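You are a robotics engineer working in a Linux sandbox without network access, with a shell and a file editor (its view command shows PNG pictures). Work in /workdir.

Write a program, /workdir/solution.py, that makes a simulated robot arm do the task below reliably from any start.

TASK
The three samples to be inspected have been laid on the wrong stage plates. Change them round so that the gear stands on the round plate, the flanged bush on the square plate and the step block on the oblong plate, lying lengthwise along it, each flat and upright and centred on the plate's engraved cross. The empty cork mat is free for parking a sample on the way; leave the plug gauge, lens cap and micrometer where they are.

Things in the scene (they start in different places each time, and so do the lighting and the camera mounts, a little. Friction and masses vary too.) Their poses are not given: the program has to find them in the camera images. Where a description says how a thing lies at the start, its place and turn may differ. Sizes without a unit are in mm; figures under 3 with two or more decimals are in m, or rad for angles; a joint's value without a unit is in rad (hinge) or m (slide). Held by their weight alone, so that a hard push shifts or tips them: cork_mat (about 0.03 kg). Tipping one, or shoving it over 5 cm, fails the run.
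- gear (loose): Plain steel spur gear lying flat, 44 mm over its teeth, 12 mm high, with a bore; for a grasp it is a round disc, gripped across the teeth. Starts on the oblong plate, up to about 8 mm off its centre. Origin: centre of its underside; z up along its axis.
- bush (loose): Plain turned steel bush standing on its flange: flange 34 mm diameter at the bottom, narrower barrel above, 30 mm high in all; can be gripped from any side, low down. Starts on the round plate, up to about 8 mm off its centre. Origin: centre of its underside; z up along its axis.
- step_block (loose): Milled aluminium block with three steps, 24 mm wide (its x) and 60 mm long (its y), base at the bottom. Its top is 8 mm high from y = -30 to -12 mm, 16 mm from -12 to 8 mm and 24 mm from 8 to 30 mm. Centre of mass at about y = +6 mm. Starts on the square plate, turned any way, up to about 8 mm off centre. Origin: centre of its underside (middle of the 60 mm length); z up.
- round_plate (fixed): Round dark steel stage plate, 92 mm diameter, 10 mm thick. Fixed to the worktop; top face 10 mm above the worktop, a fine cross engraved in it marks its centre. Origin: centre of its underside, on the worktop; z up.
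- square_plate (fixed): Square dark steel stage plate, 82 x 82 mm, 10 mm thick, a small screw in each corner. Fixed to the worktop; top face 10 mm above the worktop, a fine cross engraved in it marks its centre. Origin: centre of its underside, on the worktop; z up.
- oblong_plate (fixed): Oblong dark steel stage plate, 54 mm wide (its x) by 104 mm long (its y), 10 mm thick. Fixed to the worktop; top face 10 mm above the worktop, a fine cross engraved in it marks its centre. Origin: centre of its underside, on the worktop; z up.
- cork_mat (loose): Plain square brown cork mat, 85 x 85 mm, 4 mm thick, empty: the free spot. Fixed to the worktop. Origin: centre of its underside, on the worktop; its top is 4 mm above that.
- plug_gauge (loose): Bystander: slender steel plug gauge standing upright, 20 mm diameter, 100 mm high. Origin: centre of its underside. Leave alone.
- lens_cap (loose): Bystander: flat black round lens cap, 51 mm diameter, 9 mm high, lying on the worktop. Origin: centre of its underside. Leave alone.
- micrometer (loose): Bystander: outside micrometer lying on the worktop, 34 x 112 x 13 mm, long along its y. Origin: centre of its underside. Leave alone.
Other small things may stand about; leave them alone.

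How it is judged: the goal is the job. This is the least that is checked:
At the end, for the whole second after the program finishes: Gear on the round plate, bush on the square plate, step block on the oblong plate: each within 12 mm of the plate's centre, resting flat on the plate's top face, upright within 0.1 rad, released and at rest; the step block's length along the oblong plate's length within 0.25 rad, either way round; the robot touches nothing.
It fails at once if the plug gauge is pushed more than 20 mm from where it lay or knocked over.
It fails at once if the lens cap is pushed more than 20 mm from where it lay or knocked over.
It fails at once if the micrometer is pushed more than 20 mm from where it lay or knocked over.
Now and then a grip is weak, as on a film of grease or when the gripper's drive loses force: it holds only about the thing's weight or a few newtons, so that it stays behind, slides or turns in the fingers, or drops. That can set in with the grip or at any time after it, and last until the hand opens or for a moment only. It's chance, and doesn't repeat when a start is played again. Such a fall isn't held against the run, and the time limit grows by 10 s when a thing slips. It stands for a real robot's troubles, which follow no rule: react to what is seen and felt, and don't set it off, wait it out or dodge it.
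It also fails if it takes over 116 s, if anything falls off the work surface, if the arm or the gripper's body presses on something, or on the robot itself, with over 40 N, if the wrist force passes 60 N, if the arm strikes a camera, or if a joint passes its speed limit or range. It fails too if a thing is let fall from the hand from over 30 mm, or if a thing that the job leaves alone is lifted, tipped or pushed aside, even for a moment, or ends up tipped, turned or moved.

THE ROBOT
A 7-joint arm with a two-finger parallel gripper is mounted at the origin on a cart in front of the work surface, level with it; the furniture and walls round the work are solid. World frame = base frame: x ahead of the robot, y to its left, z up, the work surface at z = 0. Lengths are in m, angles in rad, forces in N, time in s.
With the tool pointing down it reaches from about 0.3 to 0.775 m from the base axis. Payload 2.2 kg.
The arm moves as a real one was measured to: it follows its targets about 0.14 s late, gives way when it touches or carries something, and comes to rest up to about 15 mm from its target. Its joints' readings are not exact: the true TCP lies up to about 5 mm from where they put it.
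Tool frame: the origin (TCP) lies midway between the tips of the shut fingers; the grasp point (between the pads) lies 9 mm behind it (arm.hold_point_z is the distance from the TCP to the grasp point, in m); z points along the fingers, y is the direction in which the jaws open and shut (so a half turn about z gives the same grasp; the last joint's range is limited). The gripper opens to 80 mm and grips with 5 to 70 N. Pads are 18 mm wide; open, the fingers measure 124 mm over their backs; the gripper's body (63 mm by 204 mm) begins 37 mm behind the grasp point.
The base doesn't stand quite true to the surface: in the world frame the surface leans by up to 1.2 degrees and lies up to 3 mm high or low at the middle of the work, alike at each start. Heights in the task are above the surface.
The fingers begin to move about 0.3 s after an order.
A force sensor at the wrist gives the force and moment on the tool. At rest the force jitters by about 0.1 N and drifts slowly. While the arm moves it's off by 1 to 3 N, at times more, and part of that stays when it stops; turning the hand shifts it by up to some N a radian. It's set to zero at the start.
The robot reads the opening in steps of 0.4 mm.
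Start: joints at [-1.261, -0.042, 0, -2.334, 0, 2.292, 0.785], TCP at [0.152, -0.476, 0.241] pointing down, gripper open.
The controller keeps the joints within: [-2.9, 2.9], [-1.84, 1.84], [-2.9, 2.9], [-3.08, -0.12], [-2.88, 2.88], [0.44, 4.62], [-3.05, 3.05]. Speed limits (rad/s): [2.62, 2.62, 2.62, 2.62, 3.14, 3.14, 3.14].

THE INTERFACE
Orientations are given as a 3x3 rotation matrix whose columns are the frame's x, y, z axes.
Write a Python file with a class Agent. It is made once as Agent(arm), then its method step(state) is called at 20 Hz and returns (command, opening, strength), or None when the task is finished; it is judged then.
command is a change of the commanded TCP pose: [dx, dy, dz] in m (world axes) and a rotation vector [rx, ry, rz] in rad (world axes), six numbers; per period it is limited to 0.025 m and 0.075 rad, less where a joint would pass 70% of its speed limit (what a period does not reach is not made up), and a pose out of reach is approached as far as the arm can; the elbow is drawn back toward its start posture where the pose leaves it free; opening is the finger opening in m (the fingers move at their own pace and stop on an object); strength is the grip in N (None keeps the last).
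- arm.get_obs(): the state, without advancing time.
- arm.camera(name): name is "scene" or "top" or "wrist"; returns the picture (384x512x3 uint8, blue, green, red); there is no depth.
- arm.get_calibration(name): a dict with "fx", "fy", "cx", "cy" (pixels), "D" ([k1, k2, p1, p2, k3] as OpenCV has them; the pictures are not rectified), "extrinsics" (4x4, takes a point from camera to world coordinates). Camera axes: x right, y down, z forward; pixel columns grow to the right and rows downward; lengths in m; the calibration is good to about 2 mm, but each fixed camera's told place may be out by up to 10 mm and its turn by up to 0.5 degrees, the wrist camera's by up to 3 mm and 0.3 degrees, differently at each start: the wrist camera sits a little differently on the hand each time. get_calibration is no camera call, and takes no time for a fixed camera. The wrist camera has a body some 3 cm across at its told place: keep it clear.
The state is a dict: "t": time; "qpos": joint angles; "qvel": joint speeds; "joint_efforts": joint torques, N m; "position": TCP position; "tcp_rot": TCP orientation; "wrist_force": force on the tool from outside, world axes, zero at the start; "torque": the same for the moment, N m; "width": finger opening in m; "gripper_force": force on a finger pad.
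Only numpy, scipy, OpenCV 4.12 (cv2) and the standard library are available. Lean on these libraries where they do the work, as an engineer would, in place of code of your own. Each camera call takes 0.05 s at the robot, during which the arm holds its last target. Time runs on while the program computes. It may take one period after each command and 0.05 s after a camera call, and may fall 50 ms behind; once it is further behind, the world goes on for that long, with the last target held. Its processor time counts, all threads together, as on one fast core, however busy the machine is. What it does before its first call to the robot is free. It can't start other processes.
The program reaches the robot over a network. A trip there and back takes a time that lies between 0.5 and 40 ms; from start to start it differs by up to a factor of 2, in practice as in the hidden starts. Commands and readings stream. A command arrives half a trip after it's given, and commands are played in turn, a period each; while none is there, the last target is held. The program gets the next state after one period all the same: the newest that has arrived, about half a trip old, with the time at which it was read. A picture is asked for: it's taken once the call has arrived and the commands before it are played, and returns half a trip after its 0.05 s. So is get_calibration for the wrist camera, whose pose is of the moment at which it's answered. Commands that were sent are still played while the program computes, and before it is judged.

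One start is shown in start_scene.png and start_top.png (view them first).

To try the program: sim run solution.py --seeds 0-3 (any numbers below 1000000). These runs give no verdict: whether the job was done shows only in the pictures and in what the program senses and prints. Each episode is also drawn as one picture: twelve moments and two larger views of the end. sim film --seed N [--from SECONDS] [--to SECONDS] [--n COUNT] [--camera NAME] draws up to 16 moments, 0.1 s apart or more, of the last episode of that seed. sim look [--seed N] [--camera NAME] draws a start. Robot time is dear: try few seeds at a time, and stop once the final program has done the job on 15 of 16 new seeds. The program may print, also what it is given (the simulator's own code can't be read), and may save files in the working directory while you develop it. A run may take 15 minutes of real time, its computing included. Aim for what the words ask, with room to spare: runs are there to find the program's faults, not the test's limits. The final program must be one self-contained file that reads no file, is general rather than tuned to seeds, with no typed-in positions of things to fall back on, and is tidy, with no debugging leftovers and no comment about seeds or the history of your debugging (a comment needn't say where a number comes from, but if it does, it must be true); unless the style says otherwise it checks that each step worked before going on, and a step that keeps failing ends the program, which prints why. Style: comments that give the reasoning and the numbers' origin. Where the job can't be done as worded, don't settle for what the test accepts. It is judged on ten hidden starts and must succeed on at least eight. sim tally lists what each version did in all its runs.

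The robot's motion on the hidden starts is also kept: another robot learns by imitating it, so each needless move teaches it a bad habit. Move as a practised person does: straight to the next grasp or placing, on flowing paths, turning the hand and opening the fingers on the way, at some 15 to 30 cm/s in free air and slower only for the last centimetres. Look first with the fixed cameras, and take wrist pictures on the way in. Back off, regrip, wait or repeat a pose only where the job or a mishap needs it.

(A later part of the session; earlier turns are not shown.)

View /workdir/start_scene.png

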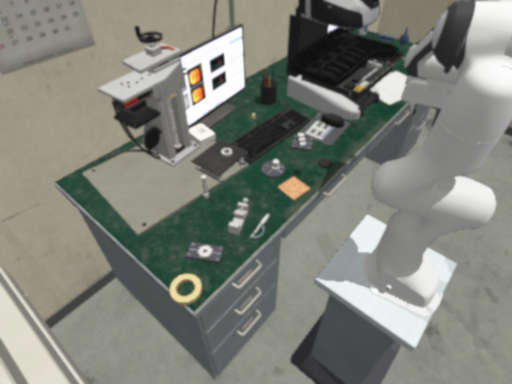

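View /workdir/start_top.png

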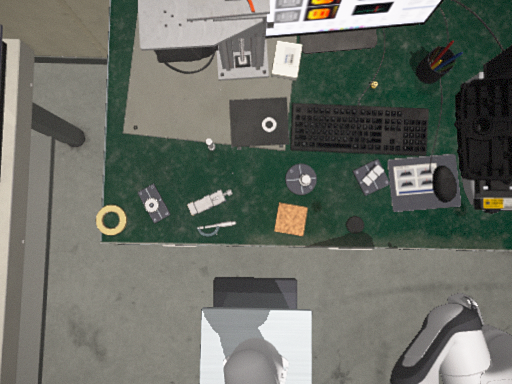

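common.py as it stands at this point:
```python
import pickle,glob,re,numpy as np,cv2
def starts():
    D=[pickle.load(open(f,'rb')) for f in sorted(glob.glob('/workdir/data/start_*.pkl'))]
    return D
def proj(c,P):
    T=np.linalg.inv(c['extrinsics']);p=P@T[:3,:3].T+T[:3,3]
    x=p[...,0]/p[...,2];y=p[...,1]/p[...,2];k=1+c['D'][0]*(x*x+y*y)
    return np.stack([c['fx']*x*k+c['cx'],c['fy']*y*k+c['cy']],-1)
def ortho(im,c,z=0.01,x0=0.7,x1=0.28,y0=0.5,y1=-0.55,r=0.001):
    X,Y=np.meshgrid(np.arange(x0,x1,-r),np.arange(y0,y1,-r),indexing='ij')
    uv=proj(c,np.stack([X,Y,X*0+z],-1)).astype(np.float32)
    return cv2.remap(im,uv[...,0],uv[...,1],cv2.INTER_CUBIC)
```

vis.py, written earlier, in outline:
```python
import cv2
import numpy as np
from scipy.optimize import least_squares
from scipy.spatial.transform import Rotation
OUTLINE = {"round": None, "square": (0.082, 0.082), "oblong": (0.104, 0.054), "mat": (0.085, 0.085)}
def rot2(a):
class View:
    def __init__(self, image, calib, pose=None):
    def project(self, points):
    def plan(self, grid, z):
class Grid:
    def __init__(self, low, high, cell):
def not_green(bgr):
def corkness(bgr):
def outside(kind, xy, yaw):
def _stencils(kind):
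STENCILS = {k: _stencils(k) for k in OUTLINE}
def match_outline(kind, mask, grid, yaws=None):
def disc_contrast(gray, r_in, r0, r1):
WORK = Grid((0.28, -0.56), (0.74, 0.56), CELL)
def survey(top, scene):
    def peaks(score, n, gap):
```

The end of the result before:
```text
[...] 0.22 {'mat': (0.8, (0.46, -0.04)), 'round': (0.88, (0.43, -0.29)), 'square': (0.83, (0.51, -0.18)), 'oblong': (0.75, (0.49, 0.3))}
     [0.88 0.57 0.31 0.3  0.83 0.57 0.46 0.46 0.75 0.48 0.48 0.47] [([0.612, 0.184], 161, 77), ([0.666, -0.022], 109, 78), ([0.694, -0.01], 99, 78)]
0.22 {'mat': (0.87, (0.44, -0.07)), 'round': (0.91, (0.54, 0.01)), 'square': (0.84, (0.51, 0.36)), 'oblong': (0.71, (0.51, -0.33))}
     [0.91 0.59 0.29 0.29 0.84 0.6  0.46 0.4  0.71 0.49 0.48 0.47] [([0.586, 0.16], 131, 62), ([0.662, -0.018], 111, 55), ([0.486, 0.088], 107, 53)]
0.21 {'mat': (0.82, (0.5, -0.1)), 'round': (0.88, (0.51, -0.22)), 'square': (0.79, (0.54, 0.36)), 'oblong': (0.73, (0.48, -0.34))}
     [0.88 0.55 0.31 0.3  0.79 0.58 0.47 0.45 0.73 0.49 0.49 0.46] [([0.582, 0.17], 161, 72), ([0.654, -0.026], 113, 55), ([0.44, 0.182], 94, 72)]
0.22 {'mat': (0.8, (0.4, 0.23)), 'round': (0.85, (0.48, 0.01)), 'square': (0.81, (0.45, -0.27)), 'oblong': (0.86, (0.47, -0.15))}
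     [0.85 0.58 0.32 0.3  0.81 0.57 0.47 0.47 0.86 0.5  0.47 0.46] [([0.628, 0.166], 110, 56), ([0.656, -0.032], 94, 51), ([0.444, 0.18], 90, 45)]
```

```bash
cd /workdir; cat > t2.py <<'E'
from common import starts
from vis import *
import time
def lone(view,r):
    g=cv2.GaussianBlur(view.plan(WORK,0.1).min(2),(0,0),1.5)
    d=np.linalg.norm(Grid((-r-0.002,)*2,(r+0.002,)*2,CELL).xy,axis=-1)
    return g-cv2.dilate(g,(abs(d-r)<0.0015).astype(np.uint8))
for d in starts():
    a=lone(View(*d['top']),0.016); b=lone(View(*d['scene']),0.018)
    b=cv2.dilate(b,cv2.getStructuringElement(cv2.MORPH_ELLIPSE,(25,25)))
    s=np.sqrt(np.maximum(a,0)*np.maximum(b,0)); r=[]
    for _ in range(3):
        i=np.unravel_index(s.argmax(), s.shape); r.append((WORK.xy[i].round(3).tolist(),round(a[i]),round(b[i]),round(s[i])))
        cv2.circle(s,(int(i[1]),int(i[0])),15,-1e9,-1)
    print(r)
E
python3 t2.py
```

```text
[([0.63, 0.152], 97, 53, 72), ([0.524, 0.248], 34, 51, 42), ([0.574, 0.206], 27, 28, 28)]
[([0.586, 0.156], 101, 62, 79), ([0.494, 0.318], 31, 36, 33), ([0.476, 0.09], 56, 10, 24)]
[([0.626, 0.142], 102, 62, 80), ([0.482, 0.07], 54, 9, 22), ([0.404, 0.236], 9, 25, 15)]
[([0.616, 0.154], 112, 68, 87), ([0.522, -0.304], 70, 6, 20), ([0.33, 0.096], 17, 23, 20)]
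[([0.592, 0.198], 140, 69, 98), ([0.518, 0.256], 48, 46, 47), ([0.484, 0.322], 11, 68, 27)]
[([0.632, 0.17], 96, 48, 68), ([0.536, 0.22], 62, 28, 42), ([0.404, 0.114], 34, 11, 19)]
[([0.624, 0.124], 109, 71, 88), ([0.48, 0.076], 34, 12, 20), ([0.444, 0.02], 28, 14, 20)]
[([0.63, 0.162], 108, 66, 84), ([0.532, 0.344], 16, 67, 32), ([0.382, 0.206], 24, 28, 26)]
[([0.634, 0.154], 113, 66, 87), ([0.39, 0.21], 19, 33, 25), ([0.512, -0.224], 8, 35, 17)]
[([0.624, 0.116], 103, 56, 76), ([0.48, -0.044], 42, 60, 50), ([0.48, 0.074], 43, 8, 19)]
[([0.602, 0.14], 95, 48, 67), ([0.454, -0.05], 32, 22, 26), ([0.418, -0.112], 8, 58, 22)]
[([0.614, 0.128], 85, 44, 62), ([0.434, 0.01], 59, 10, 24), ([0.47, 0.078], 56, 7, 20)]
[([0.59, 0.166], 130, 63, 91), ([0.482, 0.086], 50, 16, 28), ([0.432, 0.188], 7, 50, 19)]
[([0.628, 0.152], 104, 57, 77), ([0.432, -0.256], 24, 74, 42), ([0.468, -0.13], 26, 29, 27)]
[([0.622, 0.126], 83, 59, 70), ([0.498, -0.182], 24, 54, 36), ([0.452, 0.054], 36, 12, 21)]
[([0.586, 0.14], 130, 77, 100), ([0.378, 0.21], 17, 32, 23), ([0.396, 0.12], 33, 14, 21)]
[([0.572, 0.222], 120, 67, 90), ([0.466, 0.3], 35, 15, 23), ([0.474, 0.084], 47, 8, 19)]
[([0.598, 0.166], 149, 70, 102), ([0.474, 0.07], 45, 92, 64), ([0.414, 0.216], 40, 31, 35)]
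[([0.626, 0.176], 95, 59, 75), ([0.382, 0.212], 18, 24, 21), ([0.576, 0.208], 9, 47, 20)]
[([0.604, 0.16], 43, 61, 51), ([0.4, -0.018], 75, 7, 23), ([0.53, 0.316], 35, 9, 17)]
[([0.616, 0.186], 129, 67, 93), ([0.424, -0.24], 31, 63, 44), ([0.342, 0.26], 26, 20, 23)]
[([0.592, 0.164], 110, 56, 78), ([0.486, 0.088], 51, 26, 36), ([0.384, 0.216], 18, 23, 20)]
[([0.586, 0.172], 122, 64, 88), ([0.44, -0.144], 13, 79, 32), ([0.572, 0.2], 9, 64, 24)]
[([0.63, 0.166], 85, 35, 54), ([0.582, 0.016], 7, 34, 15), ([0.44, -0.298], 31, 8, 15)]
```

```bash
cd /workdir; cat > p2_tail.py <<'E'
import pickle,time
def toolR(yaw): return Rotation.from_euler('z',yaw).as_matrix()@np.diag([1,-1,-1.])
class Agent:
    def __init__(s,arm): s.arm=arm; s.g=None; s.log=[]; s.pics=[]; s.op=0.08
    def step(s,st):
        s.st=st
        if s.g is None: s.g=s.run()
        r=next(s.g,None)
        if r is None: pickle.dump((s.log,s.pics,s.o),open(f'/workdir/data/p2_{time.time_ns()}.pkl','wb'))
        return r
    def pic(s,tag):
        t0=s.st['t']; im=s.arm.camera('wrist'); o1=s.arm.get_obs(); c=s.arm.get_calibration('wrist'); o2=s.arm.get_obs()
        s.pics.append((tag,im,c,s.st,o1,o2))
    def go(s,to,T,hold=0,pic=None):
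        a=s.ref.copy(); n=int(T/0.05)
        for i in range(1,n+1+hold):
            u=min(i/n,1); u=u**3*(10-15*u+6*u*u); r=a+(np.array(to)-a)*u; d=r-s.ref; s.ref=r
            s.log.append((s.st,r))
            yield [d[0],d[1],d[2],0,0,d[3]],s.op,40
            if pic and i==int(n*0.7): s.pic(pic+'_mov')
    def run(s):
        a=s.arm
        top=View(a.camera('top'),a.get_calibration('top')); sc=View(a.camera('scene'),a.get_calibration('scene'))
        s.o=o=survey(top,sc)[0]; s.pic('start')
        R=s.st['tcp_rot']; s.ref=np.r_[s.st['position'],np.arctan2(R[1,0],R[0,0])]
        for k,yaw in (('oblong',-0.5),('square',0.6),('round',-0.3),('mat',0)):
            xy=o[k][1]
            to=np.r_[xy,0.12,yaw]
            yield from s.go(to,0.6+np.linalg.norm(to[:3]-s.ref[:3])/0.25,12,k); s.pic(k+'_hi')
            yield from s.go(np.r_[xy,0.075,yaw],0.7,12,k+'_dn'); s.pic(k+'_lo')
            yield from s.go(to,0.6)
E
cat vis.py p2_tail.py > probe2.py; sim run probe2.py --seeds 0-2
cat > t3.py <<'E'
import pickle,glob,numpy as np,cv2
from scipy.spatial.transform import Rotation
np.set_printoptions(precision=1,suppress=True,linewidth=200)
F=sorted(glob.glob('data/p2_*'))
log,pics,o=pickle.load(open(F[0],'rb'))
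for st,r in log[:230:2]:
    R=st['tcp_rot']; e=Rotation.from_matrix(R@(Rotation.from_euler('z',r[3]).as_matrix()@np.diag([1,-1,-1.])).T).as_rotvec()
    print(round(st['t'],3),r[:3]*1e3,(st['position']-r[:3])*1e3,e*1e3,st['wrist_force'])
for p in pics: print(p[0],[round(x['t'],3) for x in p[3:]])
I=[]
for f in F:
    log,pics,o=pickle.load(open(f,'rb'))
    I.append(np.hstack([p[1] for p in pics if p[0].endswith('_lo')]))
cv2.imwrite('m0.png',np.vstack(I))
E
python3 t3.py
```

View /workdir/m0.png

```text
seed 0: ran (20.67 s, 0.25 s of it while the program computed)
  peaks (forces smoothed over 0.04 s; joint_speed as a share of its limit): {'wrist_N': 2.21, 'joint_speed': 0.49}
seed 1: ran (21.16 s, 0.24 s of it while the program computed)
  peaks (forces smoothed over 0.04 s; joint_speed as a share of its limit): {'wrist_N': 2.05, 'joint_speed': 0.46}
seed 2: ran (21.32 s, 0.25 s of it while the program computed)
  peaks (forces smoothed over 0.04 s; joint_speed as a share of its limit): {'wrist_N': 2.19, 'joint_speed': 0.49}
seed 0 drawn, picture: /workdir/pics/film_27_0.png
seed 1 drawn, picture: /workdir/pics/film_27_1.png
seed 2 drawn, picture: /workdir/pics/film_27_2.png
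3 run
0.0 [ 152.5 -476.1  240.8] [-0. -0.  0.] [ 0.8  0.3 -0.1] [0. 0. 0.]
0.617 [ 153.5 -475.4  240.4] [-1.  -0.8  0.5] [ 0.8  0.3 -3.1] [ 0.  -0.1  0. ]
0.717 [ 156.7 -472.7  238.8] [-4.3 -3.4  2.1] [  0.8   0.3 -13.1] [-0.  -0.1  0. ]
0.817 [ 163.3 -467.6  235.6] [-10.4  -8.3   5.1] [  1.1   0.4 -32.1] [-0.8 -0.2  0.4]
0.917 [ 173.5 -459.5  230.7] [-18.4 -14.5   8.8] [  3.7   1.6 -57.6] [-0.8 -0.7 -0.6]
1.017 [ 187.4 -448.4  223.9] [-26.6 -21.   12.8] [  8.6   3.9 -85.8] [-0.1 -0.2  0.1]
1.117 [ 204.8 -434.6  215.5] [-34.  -27.9  16.6] [  10.7    5.8 -111.5] [-1.7  0.2  0.2]
1.217 [ 225.1 -418.5  205.7] [-40.2 -34.1  19.8] [  11.     7.2 -133.8] [ 0.3 -0.  -0.9]
1.317 [ 247.6 -400.6  194.8] [-44.9 -38.6  22.5] [  10.2    8.6 -151.6] [-2.6 -0.3 -0.7]
1.417 [ 271.2 -381.8  183.3] [-48.1 -41.   25. ] [   8.4    9.5 -164. ] [-1.8 -0.3 -1.4]
1.517 [ 295.1 -362.8  171.8] [-49.6 -41.4  26.8] [   6.2    9.6 -170.4] [-0.3  1.3 -0.3]
1.617 [ 318.3 -344.4  160.5] [-49.1 -39.9  27.5] [   4.7    8.6 -171.1] [-1.5  1.3  1. ]
1.717 [ 339.8 -327.4  150.1] [-46.8 -36.5  27. ] [   4.8    6.3 -166.2] [-0.4  2.  -0.4]
1.817 [ 358.7 -312.4  141. ] [-42.6 -31.7  25.3] [   7.2    3.  -156.5] [-1.6  0.8 -1.2]
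2.033 [ 374.5 -299.9  133.3] [-20.5  -8.   11.2] [ 13.2   0.7 -84.6] [ 0.8  1.9 -0.6]
2.133 [ 386.5 -290.3  127.5] [-26.5 -10.9  11.5] [ 13.7   2.7 -95.3] [-2.4  0.1  0. ]
2.233 [ 394.9 -283.7  123.4] [-27.8 -12.1  11.6] [ 10.3   3.4 -88.9] [-2.6 -0.1  0.3]
2.333 [ 399.7 -279.8  121.1] [-22.9  -8.3   9.9] [  8.7   3.1 -70. ] [-1.6  1.   0. ]
2.433 [ 401.7 -278.2  120.2] [-15.3  -2.    6.8] [  9.8   2.7 -46.7] [-1.3  0.4 -0.9]
2.533 [ 402. -278.  120.] [-8.5  3.7  3.4] [ 12.3   2.5 -27.9] [-3.3 -0.   0.1]
2.633 [ 402. -278.  120.] [-4.5  6.8  1.3] [ 14.8   2.4 -18.6] [-1.6 -0.1 -0.3]
2.733 [ 402. -278.  120.] [-3.2  7.3  0.4] [ 15.6   2.7 -16.5] [-1.8 -0.  -0.7]
2.833 [ 402. -278.  120.] [-3.3  6.3  0.4] [ 14.7   2.9 -17.1] [-2.  -0.1 -0.1]
2.933 [ 402. -278.  120.] [-3.7  5.3  0.5] [ 13.5   3.3 -17.1] [-1.8 -0.1 -0.1]
3.033 [ 402. -278.  120.] [-4.   4.7  0.4] [ 12.5   4.1 -16.7] [-1.8 -0.3 -0.1]
3.133 [ 402. -278.  120.] [-4.1  4.6  0.3] [ 11.6   4.8 -16. ] [-1.8 -0.1 -0.4]
3.35 [ 402.  -278.   118.7] [-4.   4.7  1.5] [  9.9   6.2 -14.3] [-1.9 -0.4 -0. ]
3.45 [ 402.  -278.   112.2] [-4.   4.8  8. ] [  9.5   6.5 -13.9] [-2.  -0.2 -0. ]
3.55 [ 402.  -278.   100.7] [-3.8  4.4 19.1] [  8.4   5.8 -14. ] [-2.  -0.3 -0. ]
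3.65 [ 402.  -278.    88.1] [-3.3  4.1 28.8] [  7.4   3.2 -14.3] [-2.5 -0.3  0.1]
3.75 [ 402.  -278.    78.8] [-2.8  4.  30.7] [  8.1  -0.1 -14.9] [-2.1 -0.2  0.2]
3.967 [ 402.  -278.    75.2] [-4.3  5.5 10.5] [ 15.7   1.6 -12.9] [-2.4 -0.2 -1. ]
4.067 [ 402. -278.   75.] [-4.7  5.7  4.2] [ 17.6   2.4 -12.5] [-2.1 -0.3  0.3]
4.167 [ 402. -278.   75.] [-4.6  5.5  0.7] [ 18.2   2.8 -12.9] [-2.2 -0.6 -0.4]
4.267 [ 402. -278.   75.] [-4.3  5.2 -0.4] [ 17.6   3.4 -12.6] [-1.7 -0.4 -0.2]
4.367 [ 402. -278.   75.] [-3.8  4.8 -0.1] [ 16.    3.1 -11.9] [-2.3 -0.3 -0.6]
4.467 [ 402. -278.   75.] [-3.4  4.6  0.1] [ 14.7   3.2 -11.2] [-2.  -0.1 -0.4]
4.567 [ 402. -278.   75.] [-3.3  4.5  0.2] [ 13.6   3.7 -10.8] [-2.  -0.3 -0.2]
4.667 [ 402.  -278.    75.3] [-3.4  4.4 -0.2] [ 12.7   4.3 -10.5] [-2.2 -0.5 -0.3]
4.883 [ 402.  -278.    80.8] [-3.5  4.3 -5.8] [11.4  5.4 -9.9] [-2.2 -0.3 -0.1]
4.983 [ 402.  -278.    93.7] [ -3.3   4.1 -18.5] [10.8  5.3 -9.7] [-2.1 -0.3 -0.2]
5.083 [ 402.  -278.   108.4] [ -1.8   3.1 -32.2] [ 8.6  2.7 -9.5] [-2.3 -0.2 -1.2]
5.183 [ 402. -278.  118.] [  0.3   1.4 -37.3] [ 5.5  0.6 -8.4] [-2.5 -1.5 -1.4]
5.283 [ 402. -278.  120.] [  1.8  -0.7 -29.7] [ 2.3  2.4 -6.5] [-1.4 -1.  -1.1]
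5.383 [ 402.2 -277.5  120. ] [  2.5  -2.7 -17.9] [-3.1  2.7 -6.4] [-2.4  0.2  0. ]
5.483 [ 403.2 -274.6  120. ] [ 2.2 -6.4 -9. ] [ -7.9   1.3 -16.1] [-2.3 -0.9  0.4]
5.583 [ 405.7 -267.6  120. ] [  0.5 -13.1  -5. ] [-10.2   0.3 -38.9] [-2.5 -0.5  0.6]
5.683 [ 409.9 -255.7  120. ] [ -2.5 -22.8  -4.8] [-10.2   0.5 -72.8] [-1.9 -0.6  0.5]
5.783 [ 416.  -238.6  120. ] [ -6.6 -34.8  -5.7] [  -8.9    2.2 -113.8] [-2.1 -2.1  0.6]
5.883 [ 423.8 -216.7  120. ] [-10.7 -47.1  -7.1] [  -6.8    5.3 -156.5] [-2.6 -2.6  1.2]
5.983 [ 433.  -190.9  120. ] [-13.5 -57.2  -8.7] [  -3.     8.5 -195.6] [-1.7 -0.9  0.8]
6.083 [ 443.3 -162.2  120. ] [-14.8 -63.9  -9.5] [   1.4   10.6 -227.8] [-2.7 -0.4 -0.6]
6.183 [ 454. -132.  120.] [-15.4 -67.2  -9.6] [   5.4   11.5 -250.4] [-3.4 -1.8  1.3]
6.283 [ 464.7 -101.8  120. ] [-15.4 -67.   -8.9] [   9.1   11.1 -262.1] [-4.9 -2.   0.4]
6.383 [475.  -73.1 120. ] [-14.9 -63.6  -8. ] [  12.9    9.5 -262.3] [-2.8 -2.4  0.3]
6.483 [484.2 -47.3 120. ] [-15.4 -57.   -7.4] [  16.7    8.5 -250.9] [-4.3 -2.5 -0.2]
6.583 [492.  -25.4 120. ] [-16.7 -48.4  -6.5] [  17.     7.1 -227.1] [-4.7 -2.8 -0.9]
6.8 [498.1  -8.3 120. ] [-12.5 -21.2  -2.4] [  13.8   -3.9 -140.4] [-3.8 -1.8 -0.6]
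6.9 [502.3   3.6 120. ] [-14.2 -25.6  -0.8] [  10.2   -7.3 -135.1] [-4.1 -3.   1.7]
7.0 [504.8  10.6 120. ] [-13.1 -22.8   0.7] [   8.1   -9.5 -108.6] [-3.5 -2.9  0.3]
7.1 [505.8  13.5 120. ] [-10.1 -14.    1.6] [  8.  -10.5 -75.3] [-2.9 -2.1  0.8]
7.2 [506.  14. 120.] [-7.1 -4.3  1.7] [  9.6 -10.4 -46.2] [-3.5 -2.   0.1]
7.3 [506.  14. 120.] [-5.3  1.9  1.3] [ 11.1  -9.8 -28.5] [-3.2 -2.5 -0.5]
7.4 [506.  14. 120.] [-4.5  3.5  0.8] [ 11.1  -9.3 -20.7] [-3.2 -2.4  0.2]
7.5 [506.  14. 120.] [-4.2  2.3  0.3] [  9.5  -8.7 -17.7] [-3.1 -2.6  0. ]
7.6 [506.  14. 120.] [-4.2  0.6  0. ] [  7.3  -8.5 -16.2] [-3.  -2.6 -0.4]
7.7 [506.  14. 120.] [-4.1 -0.4 -0.2] [  5.3  -8.3 -15. ] [-3.1 -2.5 -0.4]
7.8 [506.  14. 120.] [-4.1 -0.6 -0.3] [  3.4  -8.1 -13.7] [-2.9 -2.3 -0.2]
8.017 [506.   14.  118.7] [-3.9 -0.5  0.7] [ -0.1  -7.9 -11. ] [-3.1 -2.7 -0.1]
8.117 [506.   14.  112.2] [-3.9 -0.4  7.2] [ -1.   -7.9 -10.4] [-3.1 -2.4  0. ]
8.217 [506.   14.  100.7] [-4.2 -0.7 18. ] [ -2.1  -6.6 -10.2] [-3.5 -2.5  0.5]
8.317 [506.   14.   88.1] [-5.4 -1.  27.5] [ -2.8  -0.9 -10.5] [-3.6 -3.1  0.8]
8.417 [506.   14.   78.8] [-6.2 -0.8 29.7] [ -0.9   2.4 -10.9] [-3.8 -3.   1.1]
8.633 [506.   14.   75.2] [-7.9  0.3 10.7] [  7.7   9.9 -12.7] [-3.3 -3.9 -1.3]
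8.733 [506.  14.  75.] [-7.6  0.4  4.6] [ 10.   11.6 -13.8] [-2.5 -2.6  0. ]
8.833 [506.  14.  75.] [-7.   0.2  0.9] [ 10.3  12.3 -14.4] [-3.5 -2.6 -0.7]
8.933 [506.  14.  75.] [-6.5  0.1 -0.4] [  9.1  12.6 -14.2] [-3.7 -2.8 -0.2]
9.033 [506.  14.  75.] [-5.9  0.  -0.2] [  7.4  11.7 -13.5] [-3.6 -3.3  0.5]
9.133 [506.  14.  75.] [-5.5  0.  -0. ] [  5.7  10.9 -12.6] [-3.5 -3.   0.1]
9.233 [506.  14.  75.] [-5.3 -0.  -0. ] [  4.1  10.7 -12. ] [-3.6 -2.9  0. ]
9.333 [506.   14.   75.3] [-5.3 -0.2 -0.4] [  2.5  10.8 -11.5] [-3.3 -2.8  0.1]
9.55 [506.   14.   80.8] [-5.3 -0.4 -6. ] [ -0.   10.9 -10.4] [-3.3 -2.8 -0.2]
9.65 [506.   14.   93.7] [ -5.   -0.5 -18.8] [-0.7 10.4 -9.5] [-3.4 -3.3 -0.1]
9.75 [506.   14.  108.4] [ -3.2  -0.6 -32.4] [-1.2  7.  -7.5] [-3.6 -3.3 -0.7]
9.85 [506.  14. 118.] [ -0.3  -0.9 -37.4] [-1.7  2.4 -5.7] [-3.4 -2.7 -0.5]
9.95 [506.  14. 120.] [  2.1  -1.4 -29.7] [-2.5  1.6 -5.1] [-3.6 -2.5 -1.1]
10.05 [506.2  14.6 120. ] [  3.5  -2.4 -17.8] [-4.4 -1.2 -2.5] [-3.5 -1.6 -0.1]
10.15 [507.1  18.2 120. ] [ 3.5 -5.9 -8.8] [-6.7 -4.9 11.2] [-3.1 -2.   0.1]
10.25 [509.4  26.7 120. ] [  1.7 -13.6  -4.9] [-7.5 -6.8 42.6] [-3.8 -2.9  0.5]
10.35 [513.2  40.9 120. ] [ -2.2 -25.2  -4.7] [-5.9 -6.3 93.2] [-3.4 -4.1 -0.3]
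10.45 [518.4  60.6 120. ] [ -7.7 -38.9  -4.7] [ -5.5  -6.2 143.3] [-3.7 -2.9 -0.9]
10.55 [524.9  84.9 120. ] [-13.6 -51.2  -3.8] [ -6.1  -7.4 186.9] [-2.9 -4.   0.4]
10.65 [532.2 112.4 120. ] [-18.5 -60.   -1.2] [ -6.7  -9.6 222. ] [-2.9 -4.5  0.9]
10.75 [539.9 141.3 120. ] [-21.9 -64.7   1.8] [ -6.7 -12.  245.5] [-3.7 -5.   1.6]
10.85 [547.5 169.7 120. ] [-23.8 -65.3   3.9] [ -6.2 -13.9 255.1] [-4.3 -4.  -1.3]
10.95 [554.5 195.7 120. ] [-24.3 -62.3   4.8] [ -5.7 -14.7 250. ] [-1.5 -3.  -0.2]
11.05 [560.4 217.9 120. ] [-23.4 -55.7   4.8] [ -5.  -14.5 230. ] [-0.7 -0.7  0.2]
11.267 [564.9 234.9 120. ] [-15.9 -27.2   1.5] [ -3.7 -12.1 150.2] [-3.6 -0.2  0.4]
11.367 [567.9 246.2 120. ] [-14.8 -29.8  -0.2] [ -3.2 -10.2 138.1] [-3.2 -2.1 -0.4]
11.467 [569.5 252.1 120. ] [-11.7 -25.8  -0.3] [ -3.   -9.7 103.7] [-2.8 -1.7 -1.8]
11.567 [570.  253.9 120. ] [ -8.4 -16.4   0.2] [-2.5 -9.9 68. ] [-2.9 -0.3 -0.4]
11.667 [570. 254. 120.] [-6.1 -7.6  0.1] [-2.2 -9.9 43.2] [-2.5 -0.8  0.3]
11.767 [570. 254. 120.] [-4.8 -3.2 -0.6] [-2.4 -9.6 31.7] [-2.7 -0.6 -0.1]
11.867 [570. 254. 120.] [-3.7 -2.8 -1.2] [-2.6 -9.3 26.8] [-2.9 -0.6 -0.4]
11.967 [570. 254. 120.] [-3.  -4.  -1.5] [-3.  -9.1 23.8] [-2.2 -0.8 -0.5]
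12.067 [570. 254. 120.] [-2.5 -4.9 -1.5] [-3.3 -9.2 21.7] [-2.3 -0.9 -0.4]
12.167 [570. 254. 120.] [-2.4 -5.2 -1.4] [-3.1 -9.3 20.8] [-2.5 -0.7 -0.3]
12.267 [570.  254.  119.8] [-2.4 -5.2 -1.3] [-2.9 -9.1 20.4] [-2.6 -0.6 -0.3]
12.483 [570.  254.  116.2] [-2.4 -5.1  2.3] [-2.6 -8.9 19.9] [-2.6 -0.5 -0.1]
12.583 [570.  254.  106.9] [-2.4 -5.1 11.5] [-2.7 -8.8 19.7] [-2.4 -0.3  0.1]
12.683 [570.  254.   94.3] [-3.  -5.3 22.4] [-3.7 -6.2 19.4] [-2.7 -1.   0.4]
12.783 [570.  254.   82.8] [-4.6 -5.9 28.3] [-6.8  1.  19.3] [-3.1 -0.4  0.8]
13.0 [570.  254.   76.3] [-6.6 -6.5 11.7] [-8.7  8.8 19.5] [-2.4 -1.3 -0.4]
13.1 [570. 254.  75.] [-6.6 -6.5  5.2] [-9.1 11.  19.3] [-2.3  0.  -0.8]
13.2 [570. 254.  75.] [-6.1 -6.4  0.6] [-9.1 11.3 19. ] [-2.7 -0.7 -0. ]
start [0.0, 0.483, 0.517]
oblong_mov [1.867, 1.95, 1.983]
oblong_hi [3.183, 3.267, 3.3]
oblong_dn_mov [3.75, 3.833, 3.867]
oblong_lo [4.667, 4.75, 4.783]
square_mov [6.583, 6.667, 6.7]
square_hi [7.85, 7.933, 7.967]
square_dn_mov [8.417, 8.5, 8.533]
square_lo [9.333, 9.417, 9.45]
round_mov [11.05, 11.133, 11.167]
round_hi [12.267, 12.35, 12.383]
round_dn_mov [12.833, 12.917, 12.95]
round_lo [13.75, 13.833, 13.867]
mat_mov [15.817, 15.9, 15.933]
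mat_hi [17.183, 17.267, 17.3]
mat_dn_mov [17.75, 17.833, 17.867]
mat_lo [18.667, 18.75, 18.783]
```

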